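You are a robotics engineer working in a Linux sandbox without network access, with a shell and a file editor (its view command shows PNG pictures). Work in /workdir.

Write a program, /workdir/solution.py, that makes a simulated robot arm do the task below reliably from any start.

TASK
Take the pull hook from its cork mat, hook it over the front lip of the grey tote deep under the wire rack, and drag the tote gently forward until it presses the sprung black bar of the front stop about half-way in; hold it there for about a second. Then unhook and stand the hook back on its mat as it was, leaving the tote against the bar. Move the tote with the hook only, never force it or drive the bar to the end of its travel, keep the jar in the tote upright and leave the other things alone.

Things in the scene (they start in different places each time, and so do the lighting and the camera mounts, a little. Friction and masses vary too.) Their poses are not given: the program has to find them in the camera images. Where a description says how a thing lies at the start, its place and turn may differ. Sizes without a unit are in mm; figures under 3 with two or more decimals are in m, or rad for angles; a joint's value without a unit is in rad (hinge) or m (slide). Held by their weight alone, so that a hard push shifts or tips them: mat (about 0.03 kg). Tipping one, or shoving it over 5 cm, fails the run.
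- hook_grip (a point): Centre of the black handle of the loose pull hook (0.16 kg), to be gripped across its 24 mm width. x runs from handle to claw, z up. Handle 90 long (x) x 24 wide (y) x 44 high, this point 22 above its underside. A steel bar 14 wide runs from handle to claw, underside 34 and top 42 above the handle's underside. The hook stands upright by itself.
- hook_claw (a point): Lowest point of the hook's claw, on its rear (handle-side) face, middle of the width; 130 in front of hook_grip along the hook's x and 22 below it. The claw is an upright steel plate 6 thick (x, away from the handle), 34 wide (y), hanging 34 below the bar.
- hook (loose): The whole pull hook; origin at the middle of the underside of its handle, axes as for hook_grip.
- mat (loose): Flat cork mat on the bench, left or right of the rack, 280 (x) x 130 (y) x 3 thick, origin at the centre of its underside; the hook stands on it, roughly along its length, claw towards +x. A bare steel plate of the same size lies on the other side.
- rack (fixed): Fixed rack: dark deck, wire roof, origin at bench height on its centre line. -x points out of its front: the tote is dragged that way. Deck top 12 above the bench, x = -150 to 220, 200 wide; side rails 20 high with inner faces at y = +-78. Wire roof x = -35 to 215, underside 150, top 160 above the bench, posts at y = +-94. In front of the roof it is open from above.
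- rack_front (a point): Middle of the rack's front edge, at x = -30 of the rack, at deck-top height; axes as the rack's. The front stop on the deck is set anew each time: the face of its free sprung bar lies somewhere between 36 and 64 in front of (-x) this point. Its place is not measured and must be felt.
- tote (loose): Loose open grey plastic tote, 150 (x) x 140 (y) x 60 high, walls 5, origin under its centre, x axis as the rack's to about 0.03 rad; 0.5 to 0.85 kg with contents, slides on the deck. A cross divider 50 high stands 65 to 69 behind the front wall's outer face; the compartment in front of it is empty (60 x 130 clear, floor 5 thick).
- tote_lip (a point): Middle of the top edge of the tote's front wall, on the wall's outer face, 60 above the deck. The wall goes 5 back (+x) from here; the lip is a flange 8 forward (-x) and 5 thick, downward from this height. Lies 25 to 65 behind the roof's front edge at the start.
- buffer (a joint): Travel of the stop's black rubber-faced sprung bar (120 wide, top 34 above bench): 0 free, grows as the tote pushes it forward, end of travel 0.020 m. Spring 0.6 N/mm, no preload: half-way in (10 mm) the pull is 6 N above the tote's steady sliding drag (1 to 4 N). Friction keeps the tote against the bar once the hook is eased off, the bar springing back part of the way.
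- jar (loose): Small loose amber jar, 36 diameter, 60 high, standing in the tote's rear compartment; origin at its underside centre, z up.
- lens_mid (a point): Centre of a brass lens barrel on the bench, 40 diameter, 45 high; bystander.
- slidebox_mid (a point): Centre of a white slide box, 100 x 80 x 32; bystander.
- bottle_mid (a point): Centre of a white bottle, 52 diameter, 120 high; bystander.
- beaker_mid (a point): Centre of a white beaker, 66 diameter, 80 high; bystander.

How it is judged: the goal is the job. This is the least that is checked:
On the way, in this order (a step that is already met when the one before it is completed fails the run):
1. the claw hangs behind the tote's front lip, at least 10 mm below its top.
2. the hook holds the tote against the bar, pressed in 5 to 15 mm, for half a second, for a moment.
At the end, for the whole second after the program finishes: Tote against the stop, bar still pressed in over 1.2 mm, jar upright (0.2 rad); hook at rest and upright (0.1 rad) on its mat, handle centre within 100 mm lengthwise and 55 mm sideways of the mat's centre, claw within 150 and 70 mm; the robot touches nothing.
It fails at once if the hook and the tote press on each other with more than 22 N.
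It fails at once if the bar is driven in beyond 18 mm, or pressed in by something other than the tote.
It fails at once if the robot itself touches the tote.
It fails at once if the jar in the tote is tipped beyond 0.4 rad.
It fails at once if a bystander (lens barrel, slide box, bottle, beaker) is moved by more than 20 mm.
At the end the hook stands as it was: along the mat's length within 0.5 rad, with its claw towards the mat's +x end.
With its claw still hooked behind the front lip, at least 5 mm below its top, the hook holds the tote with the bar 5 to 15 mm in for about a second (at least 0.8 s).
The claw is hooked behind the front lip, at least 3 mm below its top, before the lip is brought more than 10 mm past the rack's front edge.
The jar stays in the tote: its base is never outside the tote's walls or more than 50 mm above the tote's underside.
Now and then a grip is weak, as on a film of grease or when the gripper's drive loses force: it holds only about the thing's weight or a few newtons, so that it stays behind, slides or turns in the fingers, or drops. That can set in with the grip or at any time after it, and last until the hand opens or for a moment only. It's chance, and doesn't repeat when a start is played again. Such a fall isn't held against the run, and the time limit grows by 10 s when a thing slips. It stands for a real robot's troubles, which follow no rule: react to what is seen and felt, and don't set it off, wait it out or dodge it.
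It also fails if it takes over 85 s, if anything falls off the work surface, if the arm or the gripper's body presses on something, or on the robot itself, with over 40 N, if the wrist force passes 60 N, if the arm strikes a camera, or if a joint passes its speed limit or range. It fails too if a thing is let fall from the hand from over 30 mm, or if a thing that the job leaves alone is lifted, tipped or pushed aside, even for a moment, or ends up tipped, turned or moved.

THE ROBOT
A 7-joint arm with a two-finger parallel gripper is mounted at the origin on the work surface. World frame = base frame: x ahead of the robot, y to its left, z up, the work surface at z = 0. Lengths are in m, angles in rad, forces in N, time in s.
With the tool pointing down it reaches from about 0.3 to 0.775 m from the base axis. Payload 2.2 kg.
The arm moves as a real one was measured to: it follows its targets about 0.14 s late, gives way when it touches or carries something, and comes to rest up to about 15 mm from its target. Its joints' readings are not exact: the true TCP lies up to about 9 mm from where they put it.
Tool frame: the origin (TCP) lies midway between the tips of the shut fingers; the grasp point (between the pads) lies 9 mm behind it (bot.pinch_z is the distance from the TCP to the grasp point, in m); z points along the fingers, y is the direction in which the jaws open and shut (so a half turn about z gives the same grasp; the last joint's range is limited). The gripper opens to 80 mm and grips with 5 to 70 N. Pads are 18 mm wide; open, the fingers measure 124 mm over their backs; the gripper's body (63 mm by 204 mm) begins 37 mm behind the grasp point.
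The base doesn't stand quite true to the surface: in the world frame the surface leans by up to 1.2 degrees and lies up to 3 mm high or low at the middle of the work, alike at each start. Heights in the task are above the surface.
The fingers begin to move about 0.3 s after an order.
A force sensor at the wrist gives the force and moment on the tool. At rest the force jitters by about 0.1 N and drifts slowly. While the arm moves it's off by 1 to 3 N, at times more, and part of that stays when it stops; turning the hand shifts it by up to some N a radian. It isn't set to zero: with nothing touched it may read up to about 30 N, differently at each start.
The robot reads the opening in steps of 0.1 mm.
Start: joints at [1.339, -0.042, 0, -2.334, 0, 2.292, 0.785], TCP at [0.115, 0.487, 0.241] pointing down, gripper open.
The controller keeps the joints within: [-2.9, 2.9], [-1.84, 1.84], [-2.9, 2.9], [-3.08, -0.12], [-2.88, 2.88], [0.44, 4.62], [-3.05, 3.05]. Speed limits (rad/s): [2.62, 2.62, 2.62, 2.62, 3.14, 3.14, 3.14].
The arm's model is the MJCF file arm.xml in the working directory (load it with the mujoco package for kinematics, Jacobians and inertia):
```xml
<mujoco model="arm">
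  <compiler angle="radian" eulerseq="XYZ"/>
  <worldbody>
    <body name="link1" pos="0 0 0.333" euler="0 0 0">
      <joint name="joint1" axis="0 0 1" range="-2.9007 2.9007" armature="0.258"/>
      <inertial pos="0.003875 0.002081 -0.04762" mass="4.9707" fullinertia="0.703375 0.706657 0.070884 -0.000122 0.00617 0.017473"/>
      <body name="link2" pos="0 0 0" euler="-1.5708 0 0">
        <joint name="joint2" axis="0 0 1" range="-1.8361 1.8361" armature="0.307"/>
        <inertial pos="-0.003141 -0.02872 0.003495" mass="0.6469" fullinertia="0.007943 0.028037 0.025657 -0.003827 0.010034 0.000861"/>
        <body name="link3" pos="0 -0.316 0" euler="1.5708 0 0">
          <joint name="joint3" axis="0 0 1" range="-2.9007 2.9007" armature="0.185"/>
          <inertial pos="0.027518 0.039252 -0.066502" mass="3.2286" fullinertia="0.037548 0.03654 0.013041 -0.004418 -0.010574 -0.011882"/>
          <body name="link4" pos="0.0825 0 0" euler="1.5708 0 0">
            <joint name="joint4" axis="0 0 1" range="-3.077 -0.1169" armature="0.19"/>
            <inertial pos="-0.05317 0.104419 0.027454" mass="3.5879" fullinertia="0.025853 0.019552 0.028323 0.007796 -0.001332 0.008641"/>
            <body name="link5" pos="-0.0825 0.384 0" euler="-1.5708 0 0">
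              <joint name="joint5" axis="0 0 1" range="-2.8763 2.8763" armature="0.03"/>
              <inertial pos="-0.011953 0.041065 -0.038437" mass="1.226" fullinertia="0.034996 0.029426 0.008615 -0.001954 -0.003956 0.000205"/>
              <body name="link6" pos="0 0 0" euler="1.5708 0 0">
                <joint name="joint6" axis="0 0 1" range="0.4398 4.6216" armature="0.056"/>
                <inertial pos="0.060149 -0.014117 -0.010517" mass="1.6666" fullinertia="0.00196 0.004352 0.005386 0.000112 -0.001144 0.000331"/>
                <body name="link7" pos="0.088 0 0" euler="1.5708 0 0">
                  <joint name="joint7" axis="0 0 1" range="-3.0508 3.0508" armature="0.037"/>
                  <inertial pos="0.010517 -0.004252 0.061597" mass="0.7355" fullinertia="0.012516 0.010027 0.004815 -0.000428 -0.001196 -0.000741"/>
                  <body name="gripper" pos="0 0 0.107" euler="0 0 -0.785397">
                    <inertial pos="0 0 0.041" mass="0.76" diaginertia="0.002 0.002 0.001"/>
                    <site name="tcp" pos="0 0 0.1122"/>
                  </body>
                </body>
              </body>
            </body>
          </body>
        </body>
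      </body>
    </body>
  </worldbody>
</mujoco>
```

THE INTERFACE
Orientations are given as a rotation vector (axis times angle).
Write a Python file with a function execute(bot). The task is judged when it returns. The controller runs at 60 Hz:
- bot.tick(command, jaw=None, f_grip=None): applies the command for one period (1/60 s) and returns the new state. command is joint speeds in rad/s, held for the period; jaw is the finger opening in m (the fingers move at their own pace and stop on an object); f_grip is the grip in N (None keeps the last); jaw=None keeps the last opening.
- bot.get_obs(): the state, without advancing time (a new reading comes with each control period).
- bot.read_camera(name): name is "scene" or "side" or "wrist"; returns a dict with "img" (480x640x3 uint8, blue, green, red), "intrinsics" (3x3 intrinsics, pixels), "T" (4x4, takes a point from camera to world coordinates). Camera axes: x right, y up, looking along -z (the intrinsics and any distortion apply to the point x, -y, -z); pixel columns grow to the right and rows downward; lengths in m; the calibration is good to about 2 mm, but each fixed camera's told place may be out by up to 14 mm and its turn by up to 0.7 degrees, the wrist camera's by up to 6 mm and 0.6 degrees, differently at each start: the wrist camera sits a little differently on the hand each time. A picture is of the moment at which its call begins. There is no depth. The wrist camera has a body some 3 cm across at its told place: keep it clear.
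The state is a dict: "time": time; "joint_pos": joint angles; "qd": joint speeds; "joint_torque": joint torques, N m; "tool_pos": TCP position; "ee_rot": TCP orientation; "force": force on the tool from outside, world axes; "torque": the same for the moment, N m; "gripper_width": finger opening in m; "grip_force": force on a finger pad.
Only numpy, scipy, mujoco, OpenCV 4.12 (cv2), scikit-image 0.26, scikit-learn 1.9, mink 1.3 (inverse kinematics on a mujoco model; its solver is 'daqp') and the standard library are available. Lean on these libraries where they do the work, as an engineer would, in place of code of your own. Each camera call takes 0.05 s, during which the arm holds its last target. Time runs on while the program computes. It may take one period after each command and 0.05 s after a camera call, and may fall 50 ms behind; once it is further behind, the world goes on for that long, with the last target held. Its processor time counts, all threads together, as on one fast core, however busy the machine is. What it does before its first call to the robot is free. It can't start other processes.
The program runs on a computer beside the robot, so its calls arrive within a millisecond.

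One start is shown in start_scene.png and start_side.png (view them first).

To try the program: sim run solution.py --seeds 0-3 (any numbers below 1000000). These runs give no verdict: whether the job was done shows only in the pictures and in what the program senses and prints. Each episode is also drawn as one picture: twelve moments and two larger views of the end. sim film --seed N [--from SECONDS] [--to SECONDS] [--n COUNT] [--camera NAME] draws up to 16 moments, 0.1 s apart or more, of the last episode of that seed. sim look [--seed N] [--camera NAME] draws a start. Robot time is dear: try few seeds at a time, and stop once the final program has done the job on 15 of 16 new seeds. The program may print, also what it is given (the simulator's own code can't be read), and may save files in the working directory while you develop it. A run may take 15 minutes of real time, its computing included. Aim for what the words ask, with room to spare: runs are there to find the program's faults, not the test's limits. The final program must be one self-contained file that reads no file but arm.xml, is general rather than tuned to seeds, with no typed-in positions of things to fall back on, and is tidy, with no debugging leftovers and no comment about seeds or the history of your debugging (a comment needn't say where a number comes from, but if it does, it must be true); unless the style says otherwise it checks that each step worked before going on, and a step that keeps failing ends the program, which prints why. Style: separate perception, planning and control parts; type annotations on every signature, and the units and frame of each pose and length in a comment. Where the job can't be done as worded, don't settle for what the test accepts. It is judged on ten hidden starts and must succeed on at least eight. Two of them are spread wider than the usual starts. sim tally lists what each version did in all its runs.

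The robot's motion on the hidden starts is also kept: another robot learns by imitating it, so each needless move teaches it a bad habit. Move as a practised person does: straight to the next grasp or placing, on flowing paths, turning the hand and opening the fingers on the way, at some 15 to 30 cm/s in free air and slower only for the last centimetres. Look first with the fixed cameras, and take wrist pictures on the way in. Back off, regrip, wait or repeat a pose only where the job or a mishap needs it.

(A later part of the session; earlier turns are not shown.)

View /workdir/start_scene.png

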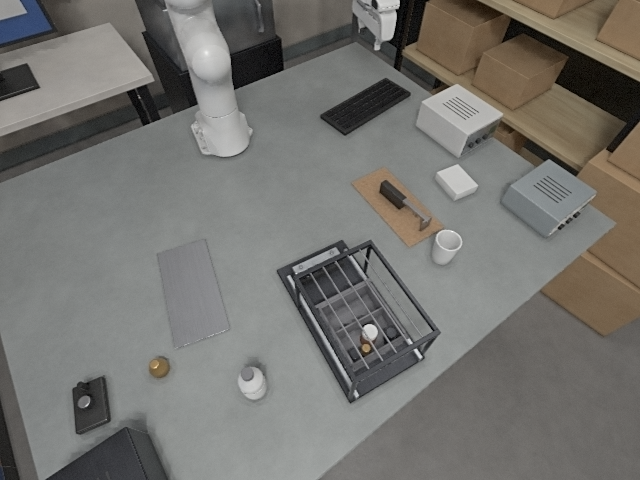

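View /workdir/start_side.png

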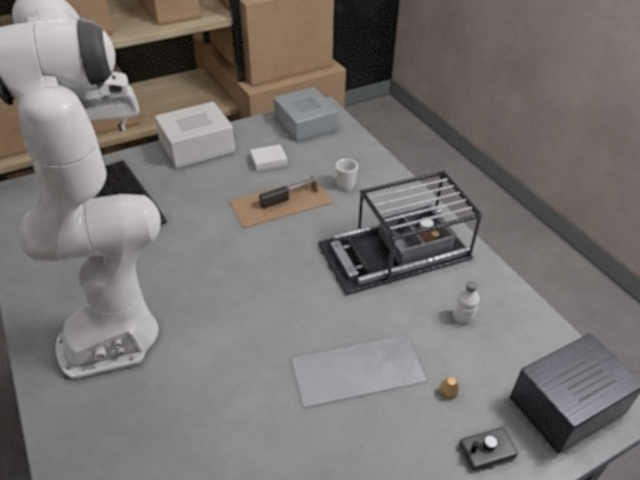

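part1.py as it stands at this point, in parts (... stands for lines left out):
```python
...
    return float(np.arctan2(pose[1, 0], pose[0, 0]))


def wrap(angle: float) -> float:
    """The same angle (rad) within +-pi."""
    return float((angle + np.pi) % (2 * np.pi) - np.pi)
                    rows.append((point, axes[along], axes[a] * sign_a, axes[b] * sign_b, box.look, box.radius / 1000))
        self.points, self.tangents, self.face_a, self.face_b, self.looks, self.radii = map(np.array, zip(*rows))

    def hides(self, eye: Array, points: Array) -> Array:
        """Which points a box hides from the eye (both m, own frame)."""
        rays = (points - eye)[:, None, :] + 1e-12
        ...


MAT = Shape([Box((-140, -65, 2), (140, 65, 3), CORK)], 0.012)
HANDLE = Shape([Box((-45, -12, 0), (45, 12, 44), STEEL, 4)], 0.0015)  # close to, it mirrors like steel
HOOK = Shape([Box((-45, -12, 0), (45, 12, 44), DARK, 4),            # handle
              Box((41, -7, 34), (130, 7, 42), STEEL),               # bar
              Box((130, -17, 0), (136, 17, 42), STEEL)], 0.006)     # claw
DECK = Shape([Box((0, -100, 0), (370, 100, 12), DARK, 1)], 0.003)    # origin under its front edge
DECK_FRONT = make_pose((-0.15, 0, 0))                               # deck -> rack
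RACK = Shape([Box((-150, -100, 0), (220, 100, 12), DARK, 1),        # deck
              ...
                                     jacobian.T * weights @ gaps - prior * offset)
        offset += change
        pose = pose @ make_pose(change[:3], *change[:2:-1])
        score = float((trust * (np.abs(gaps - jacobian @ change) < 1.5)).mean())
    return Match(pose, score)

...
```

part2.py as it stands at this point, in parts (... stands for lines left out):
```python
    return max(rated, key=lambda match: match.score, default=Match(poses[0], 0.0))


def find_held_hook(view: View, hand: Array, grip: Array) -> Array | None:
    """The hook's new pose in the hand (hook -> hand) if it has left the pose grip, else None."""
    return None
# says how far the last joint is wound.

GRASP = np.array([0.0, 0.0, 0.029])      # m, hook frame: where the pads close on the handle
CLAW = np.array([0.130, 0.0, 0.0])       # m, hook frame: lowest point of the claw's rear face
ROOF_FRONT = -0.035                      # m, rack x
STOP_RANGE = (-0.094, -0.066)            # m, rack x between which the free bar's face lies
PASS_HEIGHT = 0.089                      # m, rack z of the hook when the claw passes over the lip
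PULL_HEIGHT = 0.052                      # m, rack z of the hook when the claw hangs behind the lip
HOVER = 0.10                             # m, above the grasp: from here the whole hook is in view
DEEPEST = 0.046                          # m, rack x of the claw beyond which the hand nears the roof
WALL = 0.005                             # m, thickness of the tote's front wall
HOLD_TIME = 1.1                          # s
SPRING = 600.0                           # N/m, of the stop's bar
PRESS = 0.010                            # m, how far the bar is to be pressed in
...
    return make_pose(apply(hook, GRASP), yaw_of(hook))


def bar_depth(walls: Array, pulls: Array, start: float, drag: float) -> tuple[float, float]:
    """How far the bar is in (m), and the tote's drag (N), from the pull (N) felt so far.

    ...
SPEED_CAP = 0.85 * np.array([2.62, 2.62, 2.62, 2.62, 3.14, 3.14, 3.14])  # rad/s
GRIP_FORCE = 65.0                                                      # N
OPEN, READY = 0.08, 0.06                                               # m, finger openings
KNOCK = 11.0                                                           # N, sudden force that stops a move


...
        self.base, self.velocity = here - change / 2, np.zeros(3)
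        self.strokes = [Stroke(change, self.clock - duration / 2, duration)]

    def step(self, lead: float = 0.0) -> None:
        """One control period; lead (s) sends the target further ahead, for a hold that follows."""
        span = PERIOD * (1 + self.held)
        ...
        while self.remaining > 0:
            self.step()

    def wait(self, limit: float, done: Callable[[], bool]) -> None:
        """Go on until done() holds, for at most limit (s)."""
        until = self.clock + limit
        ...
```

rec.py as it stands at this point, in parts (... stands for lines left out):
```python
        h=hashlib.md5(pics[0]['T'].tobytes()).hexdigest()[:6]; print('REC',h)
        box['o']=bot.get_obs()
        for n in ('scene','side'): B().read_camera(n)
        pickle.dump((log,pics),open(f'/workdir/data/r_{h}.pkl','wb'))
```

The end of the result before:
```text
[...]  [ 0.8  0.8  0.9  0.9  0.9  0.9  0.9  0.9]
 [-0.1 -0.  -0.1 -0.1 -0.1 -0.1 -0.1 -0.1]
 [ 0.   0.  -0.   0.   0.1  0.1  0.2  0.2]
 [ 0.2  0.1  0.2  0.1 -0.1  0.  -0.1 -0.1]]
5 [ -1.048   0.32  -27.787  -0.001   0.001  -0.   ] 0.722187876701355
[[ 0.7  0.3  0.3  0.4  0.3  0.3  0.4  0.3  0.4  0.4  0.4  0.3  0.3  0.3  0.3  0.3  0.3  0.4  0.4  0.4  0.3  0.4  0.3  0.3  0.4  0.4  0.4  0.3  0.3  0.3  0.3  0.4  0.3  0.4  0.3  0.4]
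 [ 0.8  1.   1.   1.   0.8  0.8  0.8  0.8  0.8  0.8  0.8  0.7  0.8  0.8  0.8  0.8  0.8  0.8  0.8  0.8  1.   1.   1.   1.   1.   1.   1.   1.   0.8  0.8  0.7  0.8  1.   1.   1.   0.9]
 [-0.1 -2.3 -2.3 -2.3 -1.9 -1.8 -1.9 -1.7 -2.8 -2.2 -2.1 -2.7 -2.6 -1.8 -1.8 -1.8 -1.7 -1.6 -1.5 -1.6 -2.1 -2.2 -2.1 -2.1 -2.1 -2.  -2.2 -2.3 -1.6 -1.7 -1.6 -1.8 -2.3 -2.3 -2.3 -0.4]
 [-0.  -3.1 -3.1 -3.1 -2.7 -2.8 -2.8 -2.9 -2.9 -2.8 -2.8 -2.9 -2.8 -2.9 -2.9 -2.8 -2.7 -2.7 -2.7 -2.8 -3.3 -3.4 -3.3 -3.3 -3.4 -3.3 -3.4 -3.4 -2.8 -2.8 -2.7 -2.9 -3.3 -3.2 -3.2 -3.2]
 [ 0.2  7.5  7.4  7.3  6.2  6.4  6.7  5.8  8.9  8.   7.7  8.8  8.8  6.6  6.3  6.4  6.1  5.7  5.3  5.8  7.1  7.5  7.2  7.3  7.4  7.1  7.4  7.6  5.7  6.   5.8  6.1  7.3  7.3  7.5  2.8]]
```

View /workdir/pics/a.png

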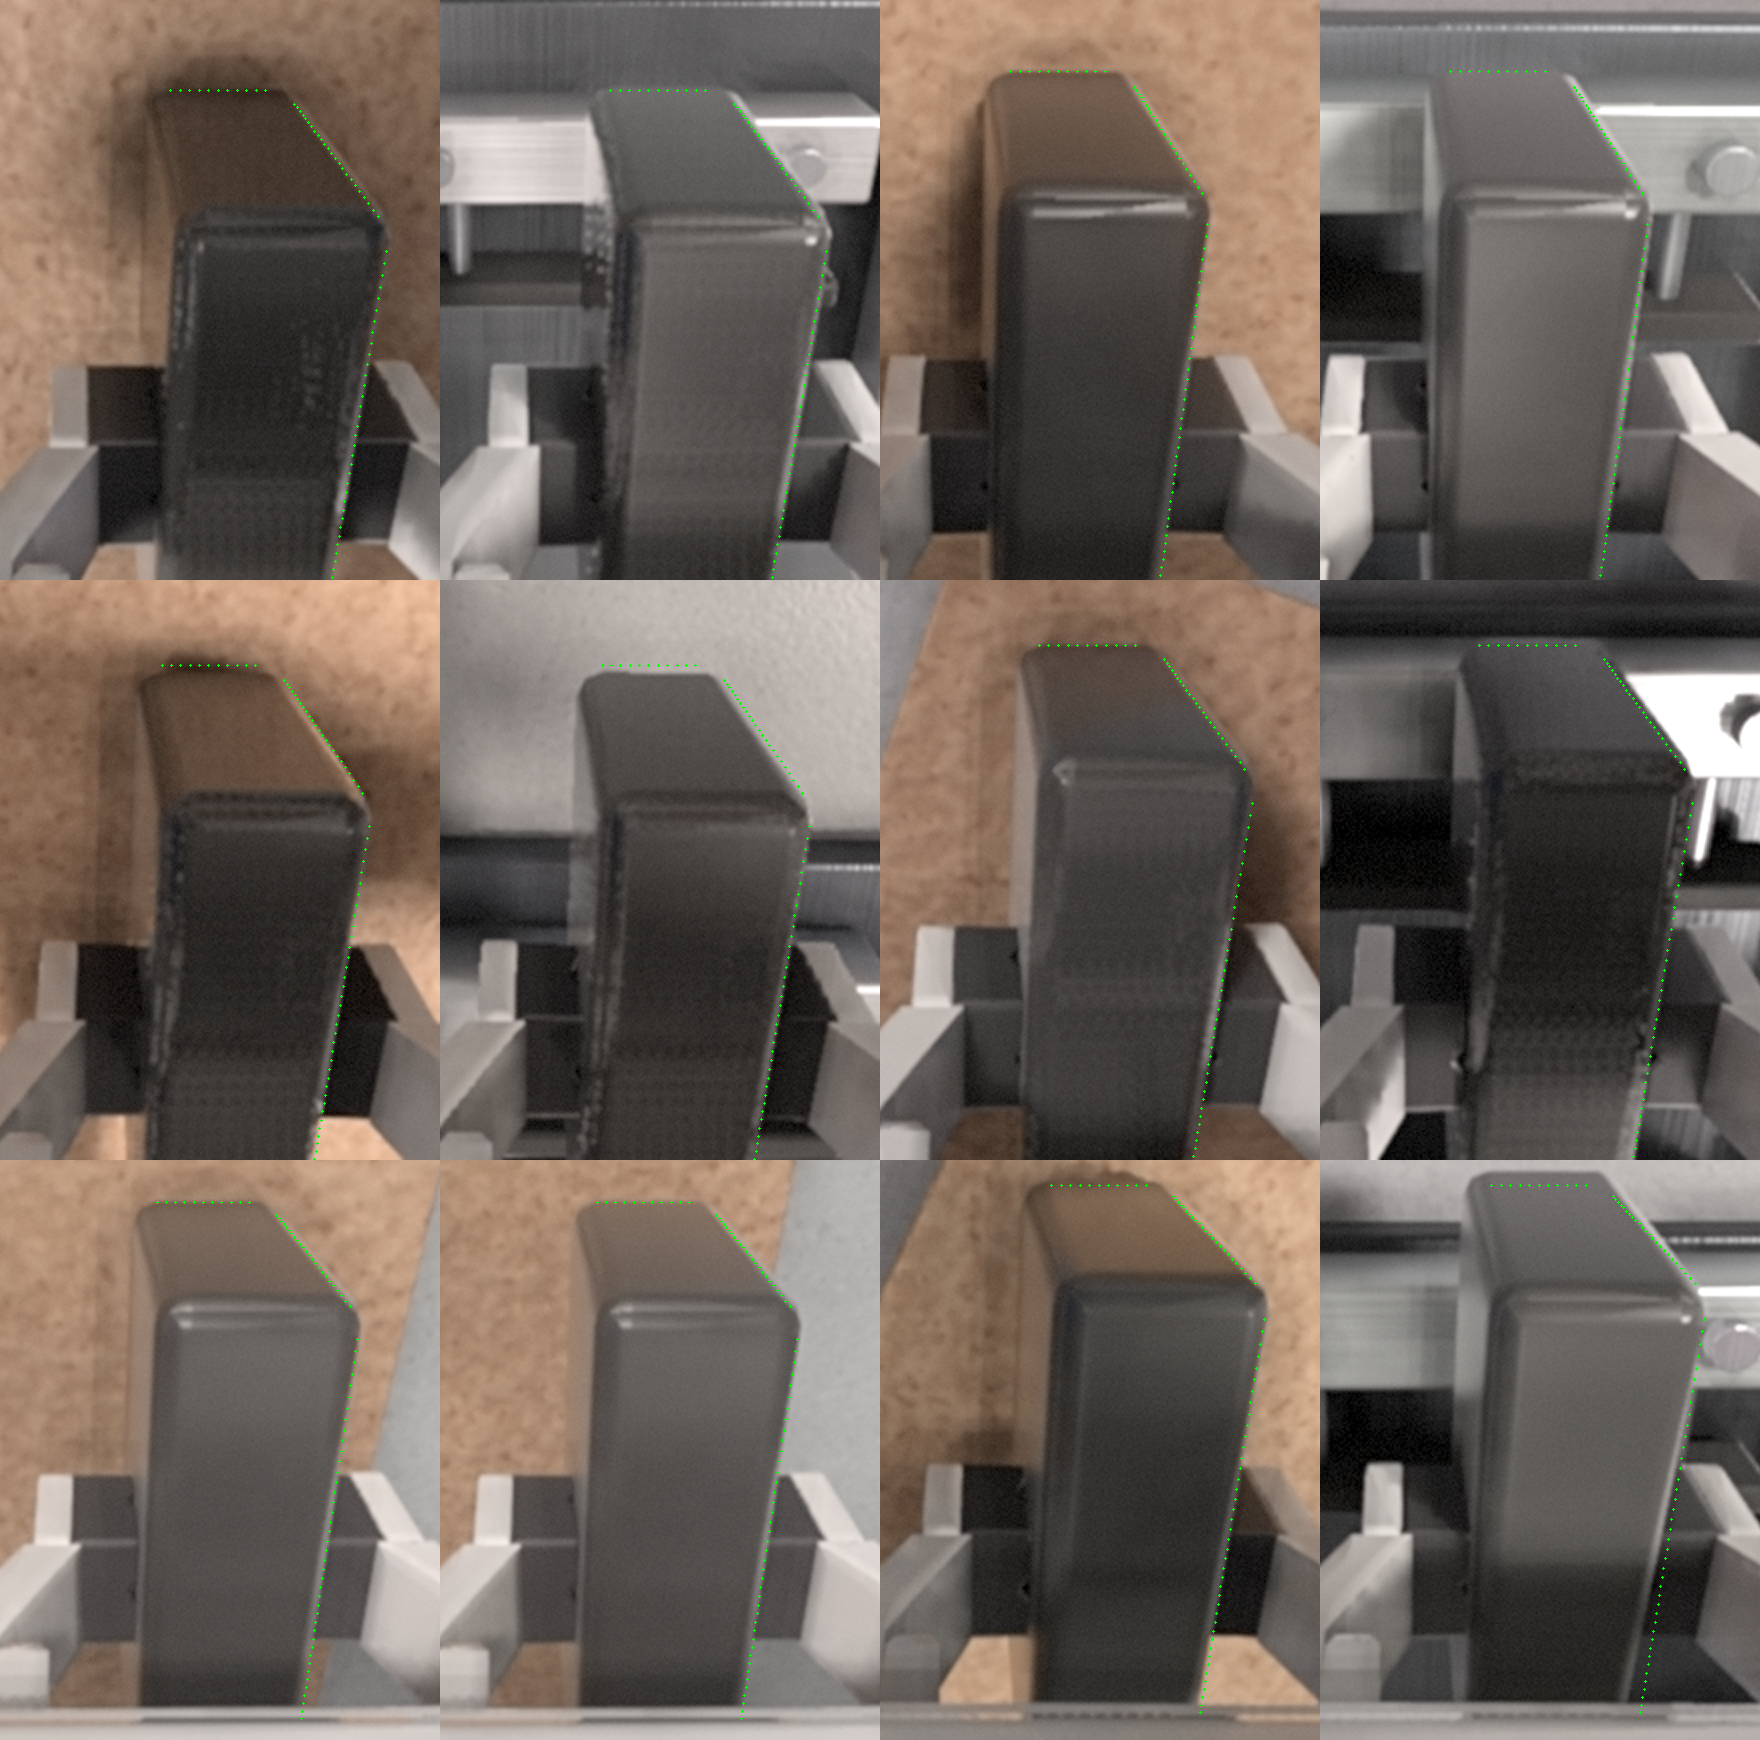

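```bash
cd /workdir; python - <<'E'
def rep(a,b):
    global s
    assert a in s,a
    s=s.replace(a,b)
s=open('part1.py').read()
rep('''    def hides(self''','''    def only(self, wanted: Callable[[Array], Array]) -> Shape:
        """The same shape with just the edge points (m, own frame) that wanted() picks."""
        part, keep = copy.copy(self), wanted(self.points)
        for name in ("points", "tangents", "face_a", "face_b", "looks", "radii"):
            setattr(part, name, getattr(self, name)[keep])
        return part

    def hides(self''')
rep('''HANDLE = Shape([Box((-45, -12, 0), (45, 12, 44), STEEL, 4)], 0.0015)  # close to, it mirrors like steel
''','''# The held handle mirrors like steel, and its flank towards the wrist camera has no outline to trust.
HANDLE = Shape([Box((-45, -12, 0), (45, 12, 44), STEEL, 4)], 0.0015).only(
    lambda points: (points[:, 1] > -0.0079) & (points[:, 0] < 0.02))
HANDLE_MASK = Shape([Box((-47, -13, -1), (45, 13, 45), DARK)], 1.0)
''')
rep("score = float((trust * (np.abs(gaps - jacobian @ change) < 1.5)).mean())","score = float((trust * (np.abs(gaps - jacobian @ change) < 1.5)).sum() / max(len(gaps), 30))")
open('part1.py','w').write(s)

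s=open('part2.py').read()
a=s.index('def find_held_hook');b=s.index('# =====',a)
s=s[:a]+'''def find_grip(view: View, hand: Array, grip: Array) -> Array:
    """The hook's pose in the hand (hook -> hand) just after gripping, from a guess within a few mm."""
    fit = refine(view, HANDLE, hand @ grip, (0.004, 0.001, 0.002, FIXED, 0.01, 0.005), (12, 8, 5, 3))
    return np.linalg.inv(hand) @ fit.pose if fit.score > 0.5 else grip


def find_slip(view: View, hand: Array, grip: Array) -> Array | None:
    """The hook's new pose in the hand (hook -> hand) if it has clearly left the pose grip, else None."""
    between_pads = (0.01, FIXED, 0.01, FIXED, 0.1, FIXED)
    unmoved = refine(view, HANDLE, hand @ grip, [FIXED] * 6, (3,)).score
    best = refine(view, HANDLE, hand @ grip, between_pads, (8, 5, 3))
    if best.score < 0.65:
        poses = [hand @ make_pose((0, 0, 0), 0, turn) @ grip for turn in np.arange(-0.3, 0.91, 0.1)]
        shifts = (grid(0.024, 0.014, 0.002)[:, [0, 2, 1]] + (0.014, 0, -0.008)) @ hand[:3, :3].T
        found = search(view, HANDLE, poses, shifts, 0.001, 45)[:4]
        best = max([best, *(refine(view, HANDLE, match.pose, between_pads, (5, 3, 3)) for match in found)],
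                   key=lambda match: match.score)
    moved = np.linalg.inv(hand) @ best.pose
    slide, _, sink = apply(moved, CLAW) - apply(grip, CLAW)
    clear = best.score > max(0.55, unmoved + 0.25)
    return moved if clear and (abs(slide) > 0.004 or abs(sink) > 0.008) else None


'''+s[b:]
rep("CLAW = np.array([0.130, 0.0, 0.0])       # m, hook frame: lowest point of the claw's rear face\n","")
rep('''def wrap(angle''','''def wrap(angle''') if False else None
rep("HOLD_TIME = 1.1 ","HOLD_TIME = 0.9 ")
rep("WALL = 0.005  ","LIP_TOP = 0.072                          # m, rack z\nWALL = 0.005  ")
rep('''def bar_depth(''','''def in_tote(claw: Array, lip: float) -> bool:
    """Whether a claw (m, rack frame) is in the tote's front compartment, or clearly over it."""
    margin = -0.003 if claw[2] < LIP_TOP - 0.006 else 0.009
    return bool(lip + margin < claw[0] < lip + 0.065 and abs(claw[1]) < 0.05)


def shift_off_rack(hook: Array, rack: Array) -> Array:
    """The offset (m, world) that takes a level hook from over the rack to the bare bench beside it."""
    local = unapply(rack, apply(hook, [(x, 0, 0) for x in (-0.045, 0, 0.045, 0.09, 0.136)]))
    local = local[local[:, 0] > -0.18]
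    if not (np.abs(local[:, 1]) < 0.135).any():
        return np.zeros(3)
    side = 1.0 if local[:, 1].mean() > 0 else -1.0
    return rack[:3, :3] @ (min(-0.08 - local[:, 0].max(), 0.0), side * (0.14 - (side * local[:, 1]).min()), 0)


def resting_poses(hook: Array, scene: Scene, turn_reach: float) -> list[Array]:
    """Ways in which a hook let go at a pose may have come to rest, turned by up to turn_reach (rad)."""
    rack, claw = scene.rack, unapply(scene.rack, apply(hook, CLAW))
    turns = np.arange(-turn_reach, turn_reach + 0.01, 0.1)
    middle = apply(hook, CLAW / 2)
    level = [make_pose((*middle[:2], scene.mat[2, 3] + 0.001), yaw_of(hook) + turn) for turn in turns]
    poses = [pose @ make_pose(-CLAW / 2) for pose in level]
    if shift_off_rack(hook, rack).any():
        few = level[len(level) // 2 - 1:len(level) // 2 + 2]
        poses += [pose @ make_pose((0, 0, rise), 0, pitch) @ make_pose(-CLAW / 2) for pose in few
                  for rise, pitch in ((0.012, -0.1), (0.012, 0), (0.024, 0.15), (0.024, -0.25), (0.034, 0), (0.05, -0.3))]
    if in_tote(claw, scene.lip):
        on_lip = make_pose((claw[0] - scene.lip, 0, -0.034) - CLAW)  # the bar's underside lies on the lip
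        poses = [rack @ make_pose((scene.lip, claw[1], LIP_TOP + rise), yaw_of(hook) - yaw_of(rack) + turn, pitch) @ on_lip
                 for turn in (-0.06, 0, 0.06) for rise, pitch in (
                     (0, 0.02), (0, -0.04), (0, -0.1), (0, -0.16), (0, -0.22), (0, -0.28), (0.012, -0.3), (0.025, -0.38))]
    if turn_reach > 0.5:
        poses += [pose @ make_pose((0, side * 0.022, 0.013), 0, 0, side * np.pi / 2) @ make_pose(-CLAW / 2)
                  for pose in level for side in (-1, 1)]
    return poses


def bar_depth(''')
rep('''    def step(self, lead''','''    def give(self) -> None:
        """Drop what is planned and stay where the hand now is, as after meeting something."""
        self.base = place_of(self.hand, self.place_at(self.clock))
        self.wanted, self.wanted_speed = np.array(self.obs["joint_pos"]), np.zeros(7)
        self.base[6] = self.wanted[2]
        self.strokes, self.velocity = [], np.zeros(3)

    def step(self, lead''')
open('part2.py','w').write(s)
s=open('part1.py').read()
rep("DECK = Shape","CLAW = np.array([0.130, 0.0, 0.0])  # m, hook frame: lowest point of the claw's rear face\nDECK = Shape")
rep('''def wrap(angle''','''def pitch_of(pose: Array) -> float:
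    """How far (rad) a pose's x axis dips below the parent's level."""
    return float(-np.arcsin(pose[2, 0]))


def wrap(angle''')
open('part1.py','w').write(s)
E
cat > part3.py <<'E'


# ======================================================================================
# The job
# ======================================================================================

class Mishap(Exception):
    """A step went wrong in a way that a fresh look and a fresh grip may put right."""


class Job:
    """Runs the steps in order, checking each, and takes a fresh grip after a mishap."""

    def __init__(self, bot: Any) -> None:
        self.arm = Arm(bot)
        scene, side, wrist = (self.arm.picture(name) for name in ("scene", "side", "wrist"))
        self.scene = survey(View(scene, scene["T"]), View(side, side["T"]))
        pads = find_pads(View(wrist, wrist["T"]), self.arm.tool)
        # m, tool frame: from the wrist camera's told place to its true one
        self.mount = -unapply(self.arm.tool, pads.pose[:3, 3]) if pads.score > 0.3 else np.zeros(3)
        self.grip: Array | None = None     # hook -> hand while the hook is held
        self.home: Array | None = None     # hook -> world where it is to stand at the end
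        self.hooked = False                # the claw is behind the tote's front wall
        self.pressed = False               # the tote has been pressed against the stop and left there
        self.drag = 2.5                    # N, the tote's sliding drag; mid-range until it has been felt
        self.next_check = 0.0              # s, on the arm's clock: when to look at the grip again
        self.calm = self.arm.force.copy()  # N, world: slow mean of the force, to feel knocks against

    def run(self) -> None:
        """Do what is left of the job until the hook is seen standing on its mat."""
        for _ in range(7):
            try:
                if self.grip is None:
                    self.pick_up()
                if not self.pressed:
                    if not self.hooked:
                        self.hook_tote()
                    self.press_stop()
                    self.unhook()
                self.put_back()
            except Mishap as mishap:
                print(f"At {self.arm.obs['time']:.1f} s {mishap}.")
                self.recover()
            if self.pressed and self.grip is None and stands_on_mat(self.scene.mat, self.scene.hook):
                return
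        raise StepFailed("too many mishaps in a row")

    # ---- sensing on the move ----

    def look(self) -> View:
        """A wrist picture, with the camera's place corrected and the fingers masked."""
        picture, tool = self.arm.picture("wrist"), self.arm.tool
        half_open = make_pose((0, self.arm.obs["gripper_width"] / 2, 0))
        view = View(picture, make_pose(tool[:3, :3] @ self.mount) @ picture["T"])
        return view.behind([(FINGER, tool @ make_pose((0, 0, 0), turn) @ half_open) for turn in (0, np.pi)])

    def see_lip(self, low: float, high: float) -> float | None:
        """Rack x (m) of the tote's front wall between two bounds, from the scene camera."""
        picture = self.arm.picture("scene")
        return find_lip(View(picture, picture["T"]), self.scene.rack_seen, low, high)

    def check_grip(self) -> View:
        """Look whether the hook still sits in the hand as it did; returns the view past it."""
        view, hand = self.look(), self.arm.hand
        self.next_check = self.arm.clock + 0.35
        moved = find_slip(view, hand, self.grip)
        if moved is not None:
            self.grip = moved
            slight = np.linalg.norm(apply(moved, CLAW) - (CLAW - GRASP)) < 0.018
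            if not (slight and self.pressed):
                raise Mishap("the hook slipped in the fingers")
        return view.behind([(HANDLE_MASK, hand @ self.grip)])

    def step(self) -> None:
        """One control period, watching for knocks and for a failing grip."""
        arm = self.arm
        if self.grip is not None and arm.clock >= self.next_check:
            self.check_grip()
        else:
            arm.step()
        if self.grip is not None and not self.holding():
            raise Mishap("the hook fell out of the fingers")
        if self.grip is not None and not self.pressed and arm.obs["grip_force"] < 0.3 * GRIP_FORCE:
            raise Mishap("the grip went weak")
        self.calm += (arm.force - self.calm) * PERIOD / 0.8
        if np.linalg.norm(arm.force - self.calm) > KNOCK:
            arm.give()
            raise Mishap("the hand met something")

    def follow(self, left: float = 0.0) -> None:
        """Go on, watchfully, until the planned strokes have only left (s) to run."""
        while self.arm.remaining > left:
            self.step()

    def holding(self) -> bool:
        """Whether the fingers are shut on something as wide as the handle."""
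        return bool(0.021 < self.arm.obs["gripper_width"] < 0.028)

    def claw(self) -> Array:
        """The held hook's claw (m, rack frame)."""
        return unapply(self.scene.rack, apply(self.arm.hand @ self.grip, CLAW))

    # ---- places ----

    def claw_at(self, x: float, z: float) -> Array:
        """The place that holds the hook level, its claw at x and z (m, rack frame) on the centre line."""
        hook = self.scene.rack @ make_pose((x, 0, z) - CLAW)
        return self.arm.kinematics.place_for(hook @ np.linalg.inv(self.grip), rewind=False)

    def travel(self, goal: Array, overlap: float) -> None:
        """Plan a stroke through free air to a place, overlapping the last by overlap (s)."""
        start = self.arm.goal
        self.arm.move(goal, travel_time(goal - start), overlap, plan_bow(start, goal, self.scene.rack))

    # ---- steps ----

    def sight_hook(self, reach: float) -> bool:
        """Improve the resting hook's pose, off by up to reach (m), from a wrist picture."""
        scene, view = self.scene, self.look()
        spread = (0.01, 0.01, 0.001, 0.005, 0.005, 0.1)
        if self.home is None:
            mat = track(view, MAT, scene.mat, reach, (0.02, 0.02, 0.008, 0.015, 0.015, 0.05))
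            if mat.score < 0.4:
                return False
            scene.mat, scene.hook = mat.pose, mat.pose @ np.linalg.inv(scene.mat) @ scene.hook
            spread = (0.01, 0.01, FIXED, FIXED, FIXED, 0.1)
        hook = track(view, HOOK, scene.hook, min(reach, 0.02), spread)
        print('DBG hook',ps(hook.pose),round(hook.score,2))
        if hook.score > 0.3:
            scene.hook = hook.pose
        return hook.score > 0.3

    def pick_up(self) -> None:
        """Come down on the handle, correcting the aim from wrist pictures, grip it and start to lift."""
        arm, scene = self.arm, self.scene
        grasp = arm.kinematics.place_for(grasp_pose(scene.hook))
        arm.jaw = READY
        self.travel(grasp + level_change((0, 0, HOVER)), 0.0)
        arm.move(grasp, 1.5, overlap=0.5)
        seen = self.home is not None  # after a mishap it has just been found from close by
        for left in (1.5, 1.2, 0.9):
            self.follow(left)
            seen |= self.sight_hook(0.006 if seen else 0.03)
            arm.move(place_of(grasp_pose(scene.hook), grasp), max(left - 0.5, 0.5))
        if not seen:
            raise Mishap("the hook was not where it was expected")
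        if self.home is None:
            self.home = scene.mat @ home_on_mat(scene.mat, scene.hook)
            scene.rack[2, 3] = scene.mat[2, 3]
        self.follow(0.3)
        arm.jaw = 0.0
        self.follow()
        arm.wait(1.0, lambda: arm.obs["grip_force"] > 0.8 * GRIP_FORCE)
        if not self.holding():
            raise Mishap("the fingers did not close on the handle")
        view, held = self.look(), np.linalg.inv(arm.hand) @ scene.hook
        squared = make_pose(held[:3, 3] * (1, 0, 1), 0, pitch_of(held))  # the pads centre and align it
        self.grip = find_grip(view, arm.hand, squared)
        print('DBG grip',ps(held),ps(self.grip))
        self.calm, self.next_check = arm.force.copy(), arm.clock + 0.3
        if not self.hooked:
            arm.shift((0, 0, max(scene.rack[2, 3] + PASS_HEIGHT - scene.hook[2, 3], 0.02)), 0.9)
            self.follow(0.6)
            if abs(pitch_of(self.grip)) > 0.08 and not self.pressed:
                self.follow()
                raise Mishap("the hook sat askew in the hand")

    def sight_rack(self, reach: float) -> int:
        """Improve the rack's pose, off by up to reach (m), from a wrist picture of its deck.

        Returns how many of the deck's sides were seen: it takes both to tell its height.
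        """
        view, guess = self.check_grip(), self.scene.rack @ DECK_FRONT
        for sides, height_spread in ((2, 0.005), (1, FIXED)):
            deck = track(view, DECK, guess, reach, (0.02, 0.02, height_spread, 0.005, 0.005, 0.02))
            points = view.outline(DECK, deck.pose)[0]
            across = unapply(deck.pose, points[view.inside(*view.project(points).T)])[:, 1]
            print('DBG rack',sides,ps(deck.pose@np.linalg.inv(DECK_FRONT)),round(deck.score,2),(across>.098).sum(),(across<-.098).sum())
            if deck.score > 0.6 and sum(int((side * across > 0.098).sum() >= 6) for side in (-1, 1)) >= sides:
                self.scene.rack = deck.pose @ np.linalg.inv(DECK_FRONT)
                return sides
        return 0

    def hook_tote(self) -> None:
        """Carry the hook to the rack, in under the roof, and let its claw down behind the lip."""
        arm, scene = self.arm, self.scene
        outside = min(ROOF_FRONT - 0.04, scene.lip + 0.02)  # m, rack x of the claw
        inside = min(scene.lip + 0.026, DEEPEST)
        self.travel(self.claw_at(outside, PASS_HEIGHT), 0.6)
        for left in (0.5, 0.3, 0.0):
            self.follow(left)
            sides = self.sight_rack(0.03)
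            if sides:
                break
        else:
            raise Mishap("the rack's deck was not where it was expected")
        arm.move(self.claw_at(outside, PASS_HEIGHT), 0.55)
        arm.move(self.claw_at(inside, PASS_HEIGHT), 1.2, overlap=0.45)
        for left in (1.0, 0.8, 0.6):
            self.follow(left)
            sides = max(sides, self.sight_rack(0.006 if sides == 2 else 0.012))
            arm.move(self.claw_at(inside, PASS_HEIGHT), 0.55)
        for _ in range(3):
            self.follow(0.25)
            arm.move(self.claw_at(inside, PULL_HEIGHT), 0.9)
            self.follow(0.65)
            if not arm.finish_unless_pushed(4.5, self.step) or self.claw()[2] < PULL_HEIGHT + 0.006:
                self.hooked = True
                return
            on_lip = self.claw()[2] > LIP_TOP - 0.005  # otherwise it met the divider, which is lower
            arm.move(self.claw_at(inside, PASS_HEIGHT), 0.6)
            inside = min(inside + (0.014 if on_lip else -0.02), DEEPEST + 0.006)
            scene.lip = inside - 0.026
            arm.move(self.claw_at(inside, PASS_HEIGHT), 0.6, overlap=0.2)
        raise StepFailed("the claw keeps landing on the tote's rim")

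    def press_stop(self) -> None:
        """Drag the tote until the spring is felt, press the bar half-way in and hold it there."""
        arm, scene = self.arm, self.scene
        inward, start = scene.rack[:3, 0], scene.lip
        if self.claw()[2] < PULL_HEIGHT - 0.005:  # gripped afresh, with the bar lying on the lip
            arm.move(self.claw_at(self.claw()[0] + 0.005, PULL_HEIGHT), 1.2)
            self.follow()
        slack = float(arm.force @ inward)
        walls, pulls, depth = [], [], 0.0
        while depth < PRESS - 0.0025:
            wall = float(self.claw()[0]) - WALL
            scene.lip = min(scene.lip, wall)
            walls.append(wall)
            pulls.append(float(arm.obs["force"] @ inward) - slack)
            if wall < STOP_RANGE[1] + 0.008:
                depth, self.drag = bar_depth(np.array(walls), np.array(pulls), start, self.drag)
            if wall < STOP_RANGE[0] - PRESS - 0.012:
                raise Mishap("the stop's spring was not felt")
            if np.mean(pulls[-6:]) > 13:
                arm.give()
                raise Mishap("the tote stuck")
            speed = 0.05 if wall > STOP_RANGE[1] + 0.03 else 0.022
            arm.velocity += 0.12 * (-speed * inward - arm.velocity)
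            self.step()
        arm.halt()
        ahead = (arm.hand[:3, 3] - arm.goal[:3]) @ inward
        arm.shift(inward * (ahead + depth - PRESS - 0.001), 0.35)  # the loaded arm trails by about 1 mm
        self.follow()
        arm.shift((0, 0, 0), HOLD_TIME)
        self.follow()
        print('DBG wall',round(wall,4),depth,'drag %.1f hold %.1f'%(self.drag,float(arm.force @ inward) - slack), self.claw(),'start',start)
        if arm.force @ inward - slack < SPRING * PRESS / 2:
            raise Mishap("the pull on the tote was lost")
        self.check_grip()
        scene.lip = wall + depth - self.drag / SPRING

    def unhook(self) -> None:
        """Ease off, so that friction keeps the tote against the bar, and lift the claw out."""
        arm, scene = self.arm, self.scene
        arm.shift(scene.rack[:3, 0] * (PRESS + 0.006), 1.1)
        arm.shift((0, 0, PASS_HEIGHT - PULL_HEIGHT + 0.003), 0.7, overlap=0.25)
        self.follow(0.4)
        lip = self.see_lip(scene.lip - 0.02, scene.lip + 0.04)
        print('DBG lip',lip,scene.lip)
        self.follow(0.25)
        self.check_grip()
        self.hooked = False
        if lip is not None and lip > scene.lip + 0.018:
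            scene.lip = lip
            raise Mishap("the tote did not stay at the stop")
        self.pressed = True

    def put_back(self) -> None:
        """Stand the hook on its mat, let go, rise clear and look at the result."""
        arm = self.arm
        stand = arm.kinematics.place_for(self.home @ np.linalg.inv(self.grip))
        self.travel(stand + level_change((0, 0, arm.goal[2] - stand[2])), 0.3)
        arm.move(stand + level_change((0, 0, 0.006)), 1.2, overlap=0.55)
        self.follow(0.2)
        sag = abs(pitch_of(arm.hand @ self.grip) - pitch_of(self.home))
        arm.press_down(stand[2] - 0.004, 3.0 if sag < 0.04 else 8.0)
        self.let_go(self.home, 0.025)

    def let_go(self, hook: Array, reach: float) -> None:
        """Open the hand, rise, and find the hook, which should rest within reach (m) of a pose."""
        arm, scene = self.arm, self.scene
        self.grip, arm.jaw = None, READY
        arm.wait(1.2, lambda: arm.obs["gripper_width"] > 0.036)
        for rise, reach in ((HOVER, reach), (HOVER + 0.06, 0.1)):
            above = grasp_pose(hook)
            above[2, 3] = max(above[2, 3] + rise, arm.goal[2])
            arm.shift((0, 0, above[2, 3] - arm.goal[2]), 0.9)
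            self.travel(place_of(above, arm.goal), 0.5)
            arm.finish()
            found = find_loose_hook(self.look(), resting_poses(hook, scene, 0.1 if reach < 0.05 else 0.9), reach)
            print('DBG loose',round(found.score,2),ps(found.pose),'mat',ps(np.linalg.inv(scene.mat)@found.pose),'guess',ps(hook))
            if found.score > 0.3:
                break
        else:
            raise StepFailed("the hook was lost from sight")
        if found.pose[2, 2] < 0.8:
            raise StepFailed("the hook lies on its side, where the handle cannot be gripped across its width")
        scene.hook = found.pose
        self.hooked = in_tote(unapply(scene.rack, apply(found.pose, CLAW)), scene.lip)
        self.pressed &= not self.hooked

    # ---- after a mishap ----

    def recover(self) -> None:
        """Stop, set the hook down if it is still in the hand, let go and find it again."""
        arm, scene = self.arm, self.scene
        hook = scene.hook if self.grip is None else arm.hand @ self.grip
        arm.halt()
        arm.finish()
        if self.grip is not None and self.holding():
            view = self.look()
            moved = find_slip(view, arm.hand, self.grip)
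            self.grip = self.grip if moved is None else moved
            print('DBG moved',ps(self.grip),self.claw())
        if self.grip is not None and self.claw()[0] > -0.13 and abs(self.claw()[1]) < 0.06:
            lip = self.see_lip(scene.lip - 0.02, min(scene.lip + 0.05, 0.04))
            print('DBG lip',lip,scene.lip)
            scene.lip = scene.lip if lip is None else lip
        if self.grip is None or not self.holding():
            hook = make_pose((*hook[:2, 3], min(hook[2, 3], scene.rack[2, 3] + 0.035)), yaw_of(hook))
            self.let_go(hook, 0.08)
        elif in_tote(self.claw(), scene.lip):
            self.let_go(self.rest_on_tote(), 0.025)
        else:
            self.let_go(self.rest_on_bench(), 0.04)

    def rest_on_tote(self) -> Array:
        """Lower the hand until the bar lies on the lip and the handle is borne; returns the hook's pose."""
        arm, scene = self.arm, self.scene
        if scene.lip < STOP_RANGE[1] + 0.005:
            arm.shift(scene.rack[:3, 0] * 0.008, 0.7)
            arm.finish()
        arm.press_down(scene.rack[2, 3] + GRASP[2] + 0.006, 9.0)
        return arm.hand @ make_pose((self.grip[0, 3] + GRASP[2] * np.sin(pitch_of(self.grip)), 0, -GRASP[2]))

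    def rest_on_bench(self) -> Array:
        """Stand the hook on its mat if that is near, else on the nearest bare bench; returns its pose."""
        arm, scene = self.arm, self.scene
        spot = make_pose((*arm.hand[:2, 3], scene.mat[2, 3]), yaw_of(arm.hand))
        if np.linalg.norm(spot[:2, 3] - self.home[:2, 3]) < 0.12 and abs(wrap(yaw_of(spot) - yaw_of(self.home))) < 0.8:
            spot = self.home
        elif (aside := shift_off_rack(spot, scene.rack)).any():
            spot = make_pose(aside) @ spot
            claw = self.claw()
            clear = LIP_TOP + 0.012 if claw[0] > scene.lip - 0.02 else 0.055  # m, rack z: over tote or stop
            arm.shift((0, 0, max(clear - claw[2], 0.0)), 0.6)
        stand = place_of(grasp_pose(spot), arm.goal)
        short, _, low = CLAW - GRASP - apply(self.grip, CLAW)  # m: a claw that hangs low swings out as it lands
        touch = stand + level_change(spot[:3, 0] * max(short, 0.0) + (0, 0, max(low, 0.0) + 0.008))
        across = touch + level_change((0, 0, arm.goal[2] - touch[2]))
        if np.linalg.norm((across - arm.goal)[:2]) > 0.04:
            arm.move(across, travel_time(across - arm.goal), overlap=0.2)
        arm.move(touch, 0.9, overlap=0.2)
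        if not arm.finish_unless_pushed(9.0, arm.step) and low > 0.012:
            arm.move(stand + level_change((0, 0, 0.01)), 0.5 + low / 0.05)
            arm.finish_unless_pushed(9.0, arm.step)
        arm.press_down(stand[2] - 0.005, 7.0)
        return make_pose((*arm.hand[:2, 3], spot[2, 3]), yaw_of(spot))


def execute(bot: Any) -> None:
    """Do the job; if a step keeps failing, stop and say why."""
    try:
        Job(bot).run()
    except StepFailed as failure:
        print(f"Stopped: {failure}.")
E
python - <<'E'
s=open('/workdir/part2.py').read()
s=s.replace('''    def wait(self''','''    def finish_unless_pushed(self, limit: float, step: Callable[[], None]) -> bool:
        """Run the planned strokes with step(), but stop if pushed up by limit (N); returns whether so."""
        free = self.force[2]
        while self.remaining > 0:
            step()
            if self.force[2] - free > limit:
                self.give()
                return True
        return False

    def press_down(self, floor: float, limit: float) -> None:
        """Creep down until pushed up by limit (N), at most to a height floor (m, world)."""
        free = self.force[2]
        while self.force[2] - free < limit and self.place_at(self.clock)[2] > floor:
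            self.velocity[2] += 0.15 * (-CREEP - self.velocity[2])
            self.step()
        self.give()

    def wait(self''').replace("KNOCK = 11.0 ","CREEP = 0.018                                                          # m/s, when feeling for a surface\nKNOCK = 11.0 ")
open('/workdir/part2.py','w').write(s)
E
cat > rec.py <<'E'

import sys;sys.path.insert(0,'/workdir')
from dbg import ps
_execute=execute
def execute(bot):
    import pickle,hashlib,json,os
    log=[];pics=[];box={}
    inj=json.load(open('/workdir/inject.json')) if os.path.exists('/workdir/inject.json') else {}
    class B:
        pinch_z=bot.pinch_z
        def get_obs(s): box['o']=bot.get_obs(); return box['o']
        def tick(s,c,jaw=None,f_grip=None):
            a=sys._getframe(1).f_locals['self']
            f=sys._getframe(1);names=[]
            while f and len(names)<9: names.append(f.f_code.co_name); f=f.f_back
            weak=False
            if pics and 'done' not in box:
                if 'key' not in box: box['key']=inj.get(hashlib.md5(pics[0]['T'].tobytes()).hexdigest()[:6])
                if box['key']:
                    fn,delay,mode,dur=box['key'];t=box['o']['time']
                    if fn in names: box.setdefault('t0',t+delay)
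                    if t>=box.get('t0',1e9):
                        if jaw>0 or t>box['t0']+dur: box['done']=1; print('INJ',box['key'],'%.1f-%.1f'%(box['t0'],t))
                        elif mode=='weak': f_grip=5;weak=True
                        else: jaw=mode;weak=True
            o=bot.tick(c,jaw=jaw,f_grip=f_grip)
            if weak or ('done' in box and jaw==0 and o['time']<box['t0']+box['key'][3]+.6): o=dict(o,grip_force=65.0)
            box['o']=o
            log.append(dict(o,place=a.place_at(a.clock),wanted=a.wanted,target=a.target.copy(),jaw=jaw,fn=names)); return o
        def read_camera(s,n):
            p=bot.read_camera(n); pics.append(dict(p,name=n,obs=box['o'])); return p
    try: _execute(B())
    finally:
        h=hashlib.md5(pics[0]['T'].tobytes()).hexdigest()[:6]; print('REC',h)
        box['o']=bot.get_obs()
        for n in ('scene','side'): B().read_camera(n)
        pickle.dump((log,pics),open(f'/workdir/data/r_{h}.pkl','wb'))
E
cp data/run5.pkl data/run905.pkl
./run.sh 4,6-9 | grep -v drawn
```

```text
seed 4: ran (18.73 s, 0.43 s of it while the program computed)
  peaks (forces smoothed over 0.04 s; joint_speed as a share of its limit): {'wrist_N': 9.15, 'joint_speed': 0.85}
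  printed:
    DBG hook [487.141 287.38    7.407   0.072   0.001  -0.001] 0.63
    DBG hook [486.58  288.415   6.962   0.061  -0.     -0.001] 0.58
    DBG hook [486.555 285.807   6.848   0.086   0.     -0.001] 0.59
    DBG grip [  0.16   -0.684 -29.096  -0.002  -0.     -0.001] [ -0.291  -0.384 -28.683   0.001   0.     -0.   ]
    DBG rack 2 [685.587   1.488   3.91   -0.114  -0.      0.001] 0.78 0 40
    DBG rack 1 [685.595   1.48    3.897  -0.114  -0.      0.001] 0.78 0 40
    DBG rack 2 [684.532   1.294   5.293  -0.12   -0.001   0.   ] 1.0 12 38
    DBG rack 2 [684.151   0.917   5.085  -0.122  -0.001  -0.   ] 0.97 21 47
    DBG rack 2 [683.534   0.755   4.806  -0.123  -0.002  -0.001] 0.85 34 59
    DBG wall -0.0866 0.0075 drag 3.5 hold 8.9 [-0.084  0.     0.052] start 0.02500000000000001
    DBG lip -0.08293312394271928 -0.08493312394271917
    DBG loose 0.61 [494.965 280.825   3.676   0.063   0.015   0.003] mat [-50.575  23.782  -0.175   0.03    0.014   0.003] guess [486.805 278.336   6.857   0.086   0.     -0.001]
    REC 2859a8
seed 6: ran (28.1 s, 0.43 s of it while the program computed)
  peaks (forces smoothed over 0.04 s; joint_speed as a share of its limit): {'wrist_N': 10.13, 'joint_speed': 0.6}
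  printed:
    DBG hook [ 428.762 -308.025   13.514   -2.989    0.001    0.001] 0.31
    DBG hook [ 426.806 -304.347   13.069   -2.953   -0.       0.   ] 0.46
    DBG hook [ 428.179 -305.278   13.066   -2.973   -0.001    0.001] 0.39
    DBG grip [  0.394   0.411 -28.915   0.001  -0.001   0.002] [  0.394   0.    -28.915   0.     -0.001   0.   ]
    At 5.8 s the hook slipped in the fingers.
    DBG moved [ 24.555  -0.    -28.999   0.     -0.088  -0.   ] [-0.38  -0.304  0.061]
    DBG loose 0.68 [ 391.197 -309.077   11.003   -2.948   -0.002   -0.001] mat [-62.371  -8.036   0.897   0.216  -0.001  -0.002] guess [ 413.183 -305.1     13.087   -2.973    0.       0.   ]
    DBG hook [ 391.225 -309.107   10.978   -2.948   -0.002   -0.001] 0.72
    DBG hook [ 391.288 -309.39    10.937   -2.95    -0.002   -0.   ] 0.74
    DBG hook [ 391.056 -309.726   10.936   -2.951   -0.002    0.   ] 0.69
    DBG grip [  0.426   0.131 -29.367  -0.001  -0.003   0.   ] [  0.25   -0.116 -28.304   0.001  -0.003  -0.   ]
    DBG rack 2 [663.856 -49.821   5.645  -0.033   0.     -0.001] 1.0 20 23
    DBG rack 2 [663.84  -50.117   5.744  -0.036  -0.001  -0.002] 1.0 15 42
    DBG rack 2 [663.528 -50.123   5.535  -0.037  -0.001  -0.003] 0.96 24 47
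    DBG rack 2 [662.941 -50.171   5.324  -0.038  -0.002  -0.004] 0.87 34 62
    DBG wall -0.0755 0.0075 drag 3.8 hold 9.7 [-0.074 -0.     0.052] start 0.017000000000000057
    DBG lip -0.07431466974402319 -0.07431466974402326
    DBG loose 0.63 [ 413.579 -303.881   10.618   -2.972    0.009    0.001] mat [-84.63  -13.737   0.533   0.192   0.01    0.   ] guess [ 412.743 -304.929   13.087   -2.973   -0.001    0.001]
    REC bfb41c
seed 7: ran (21.16 s, 0.42 s of it while the program computed)
  peaks (forces smoothed over 0.04 s; joint_speed as a share of its limit): {'wrist_N': 9.59, 'joint_speed': 0.68}
  printed:
    DBG hook [ 455.158 -282.245   14.779   -0.252   -0.001   -0.006] 0.64
    DBG hook [ 454.653 -283.529   14.259   -0.24    -0.003   -0.009] 0.83
    DBG hook [ 454.766 -283.677   13.715   -0.237   -0.004   -0.008] 0.6
    DBG grip [ -0.078  -0.922 -28.9    -0.001  -0.005  -0.009] [ -0.895  -0.189 -29.044   0.     -0.005  -0.   ]
    DBG rack 2 [651.337  29.229   7.324  -0.078  -0.     -0.   ] 1.0 9 7
    DBG rack 2 [650.976  29.209   7.298  -0.08   -0.     -0.001] 1.0 14 36
    DBG rack 2 [650.648  28.97    6.883  -0.08   -0.001  -0.001] 0.97 24 40
    DBG rack 2 [650.165  28.753   6.316  -0.081  -0.001  -0.002] 0.85 37 55
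    DBG wall -0.0957 0.0075 drag 3.8 hold 9.0 [-0.093 -0.     0.052] start 0.025000000000000064
    DBG lip -0.08959236635267845 -0.09459236635267837
    DBG loose 0.54 [ 455.645 -287.976   11.201   -0.153    0.015    0.001] mat [-13.852  17.511   0.433  -0.299   0.018   0.009] guess [ 453.717 -288.968   13.774   -0.154   -0.004   -0.009]
    REC d80bc8
seed 8: ran (28.12 s, 0.71 s of it while the program computed)
  peaks (forces smoothed over 0.04 s; joint_speed as a share of its limit): {'wrist_N': 12.51, 'joint_speed': 0.81}
  printed:
    DBG hook [412.763 341.268   8.882   0.092   0.001   0.   ] 0.7
    DBG hook [411.831 341.495   8.306   0.087   0.003   0.   ] 0.63
    DBG hook [411.809 341.216   7.949   0.087   0.005   0.   ] 0.51
    DBG grip [ -0.158  -0.337 -29.127   0.001   0.005   0.   ] [ -0.556   0.578 -30.01   -0.003   0.003  -0.   ]
    DBG rack 2 [641.427  68.712  -0.535   0.086  -0.      0.002] 0.73 0 43
    DBG rack 1 [637.64   71.569   4.602   0.086  -0.      0.002] 0.73 0 42
    DBG rack 2 [638.25   64.111   5.871   0.08   -0.      0.001] 0.98 16 38
    DBG rack 2 [638.339  63.816   5.639   0.078  -0.      0.001] 0.97 22 48
    DBG rack 2 [638.124  64.297   5.526   0.079  -0.      0.001] 0.86 34 50
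    At 10.5 s the hook slipped in the fingers.
    DBG moved [ -0.286   0.584 -32.772  -0.003   0.05   -0.   ] [-0.073 -0.     0.044]
    DBG lip -0.07562420897896682 -0.07562420897896688
    DBG loose 0.47 [457.536  51.532  10.928   0.07   -0.281   0.008] mat [ -39.549 -272.308    6.217    0.036   -0.286    0.008] guess [447.133  48.593  15.981   0.08   -0.008   0.001]
    DBG hook [458.486  51.531  10.592   0.072  -0.28    0.009] 0.78
    DBG hook [463.613  51.607  10.716   0.069  -0.28    0.01 ] 0.8
    DBG hook [459.51   51.68   10.558   0.074  -0.28    0.01 ] 0.86
    DBG grip [  8.767   0.35  -27.946  -0.001  -0.282   0.01 ] [ 11.633   2.06  -24.207  -0.001  -0.281   0.   ]
    DBG wall -0.0795 0.007823347732401297 drag 3.7 hold 10.1 [-0.077 -0.     0.052] start -0.07562420897896682
    DBG lip -0.07680281303000736 -0.07780281303000744
    DBG loose 0.72 [407.529 342.493   6.395   0.058  -0.007   0.002] mat [-79.611  20.185   1.424   0.024  -0.012   0.001] guess [411.809 341.216   7.95    0.087   0.005   0.   ]
    REC b8a17a
seed 9: ran (18.33 s, 0.55 s of it while the program computed)
  peaks (forces smoothed over 0.04 s; joint_speed as a share of its limit): {'wrist_N': 9.67, 'joint_speed': 0.82}
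  printed:
    DBG hook [429.549 256.807   9.632   0.411   0.004   0.002] 0.49
    DBG hook [429.147 259.661   9.025   0.379   0.005   0.003] 0.66
    DBG hook [429.292 259.58    8.557   0.377   0.004   0.002] 0.54
    DBG grip [ -0.205  -0.791 -29.106  -0.001   0.004   0.001] [  0.916  -0.163 -28.803  -0.001   0.006  -0.   ]
    DBG rack 2 [647.877  30.935   0.463   0.09   -0.      0.002] 0.78 0 41
    DBG rack 1 [643.189  41.104   5.437   0.092  -0.      0.002] 0.72 0 40
    DBG rack 2 [644.72   33.738   5.535   0.084  -0.      0.002] 1.0 9 44
    DBG rack 2 [644.759  33.68    5.339   0.082  -0.      0.002] 0.97 18 51
    DBG rack 2 [644.435  33.703   5.166   0.082   0.      0.002] 0.89 31 59
    DBG wall -0.0834 0.0075 drag 3.8 hold 8.9 [-0.081 -0.     0.052] start -0.004999999999999962
    DBG lip -0.08118106371852975 -0.08218106371852975
    DBG loose 0.62 [429.836 260.383   6.259   0.365  -0.004  -0.001] mat [-35.085 -23.094   0.705   0.298  -0.008  -0.002] guess [429.059 260.178   8.558   0.367   0.004   0.002]
    REC bbda2e
5 run
```

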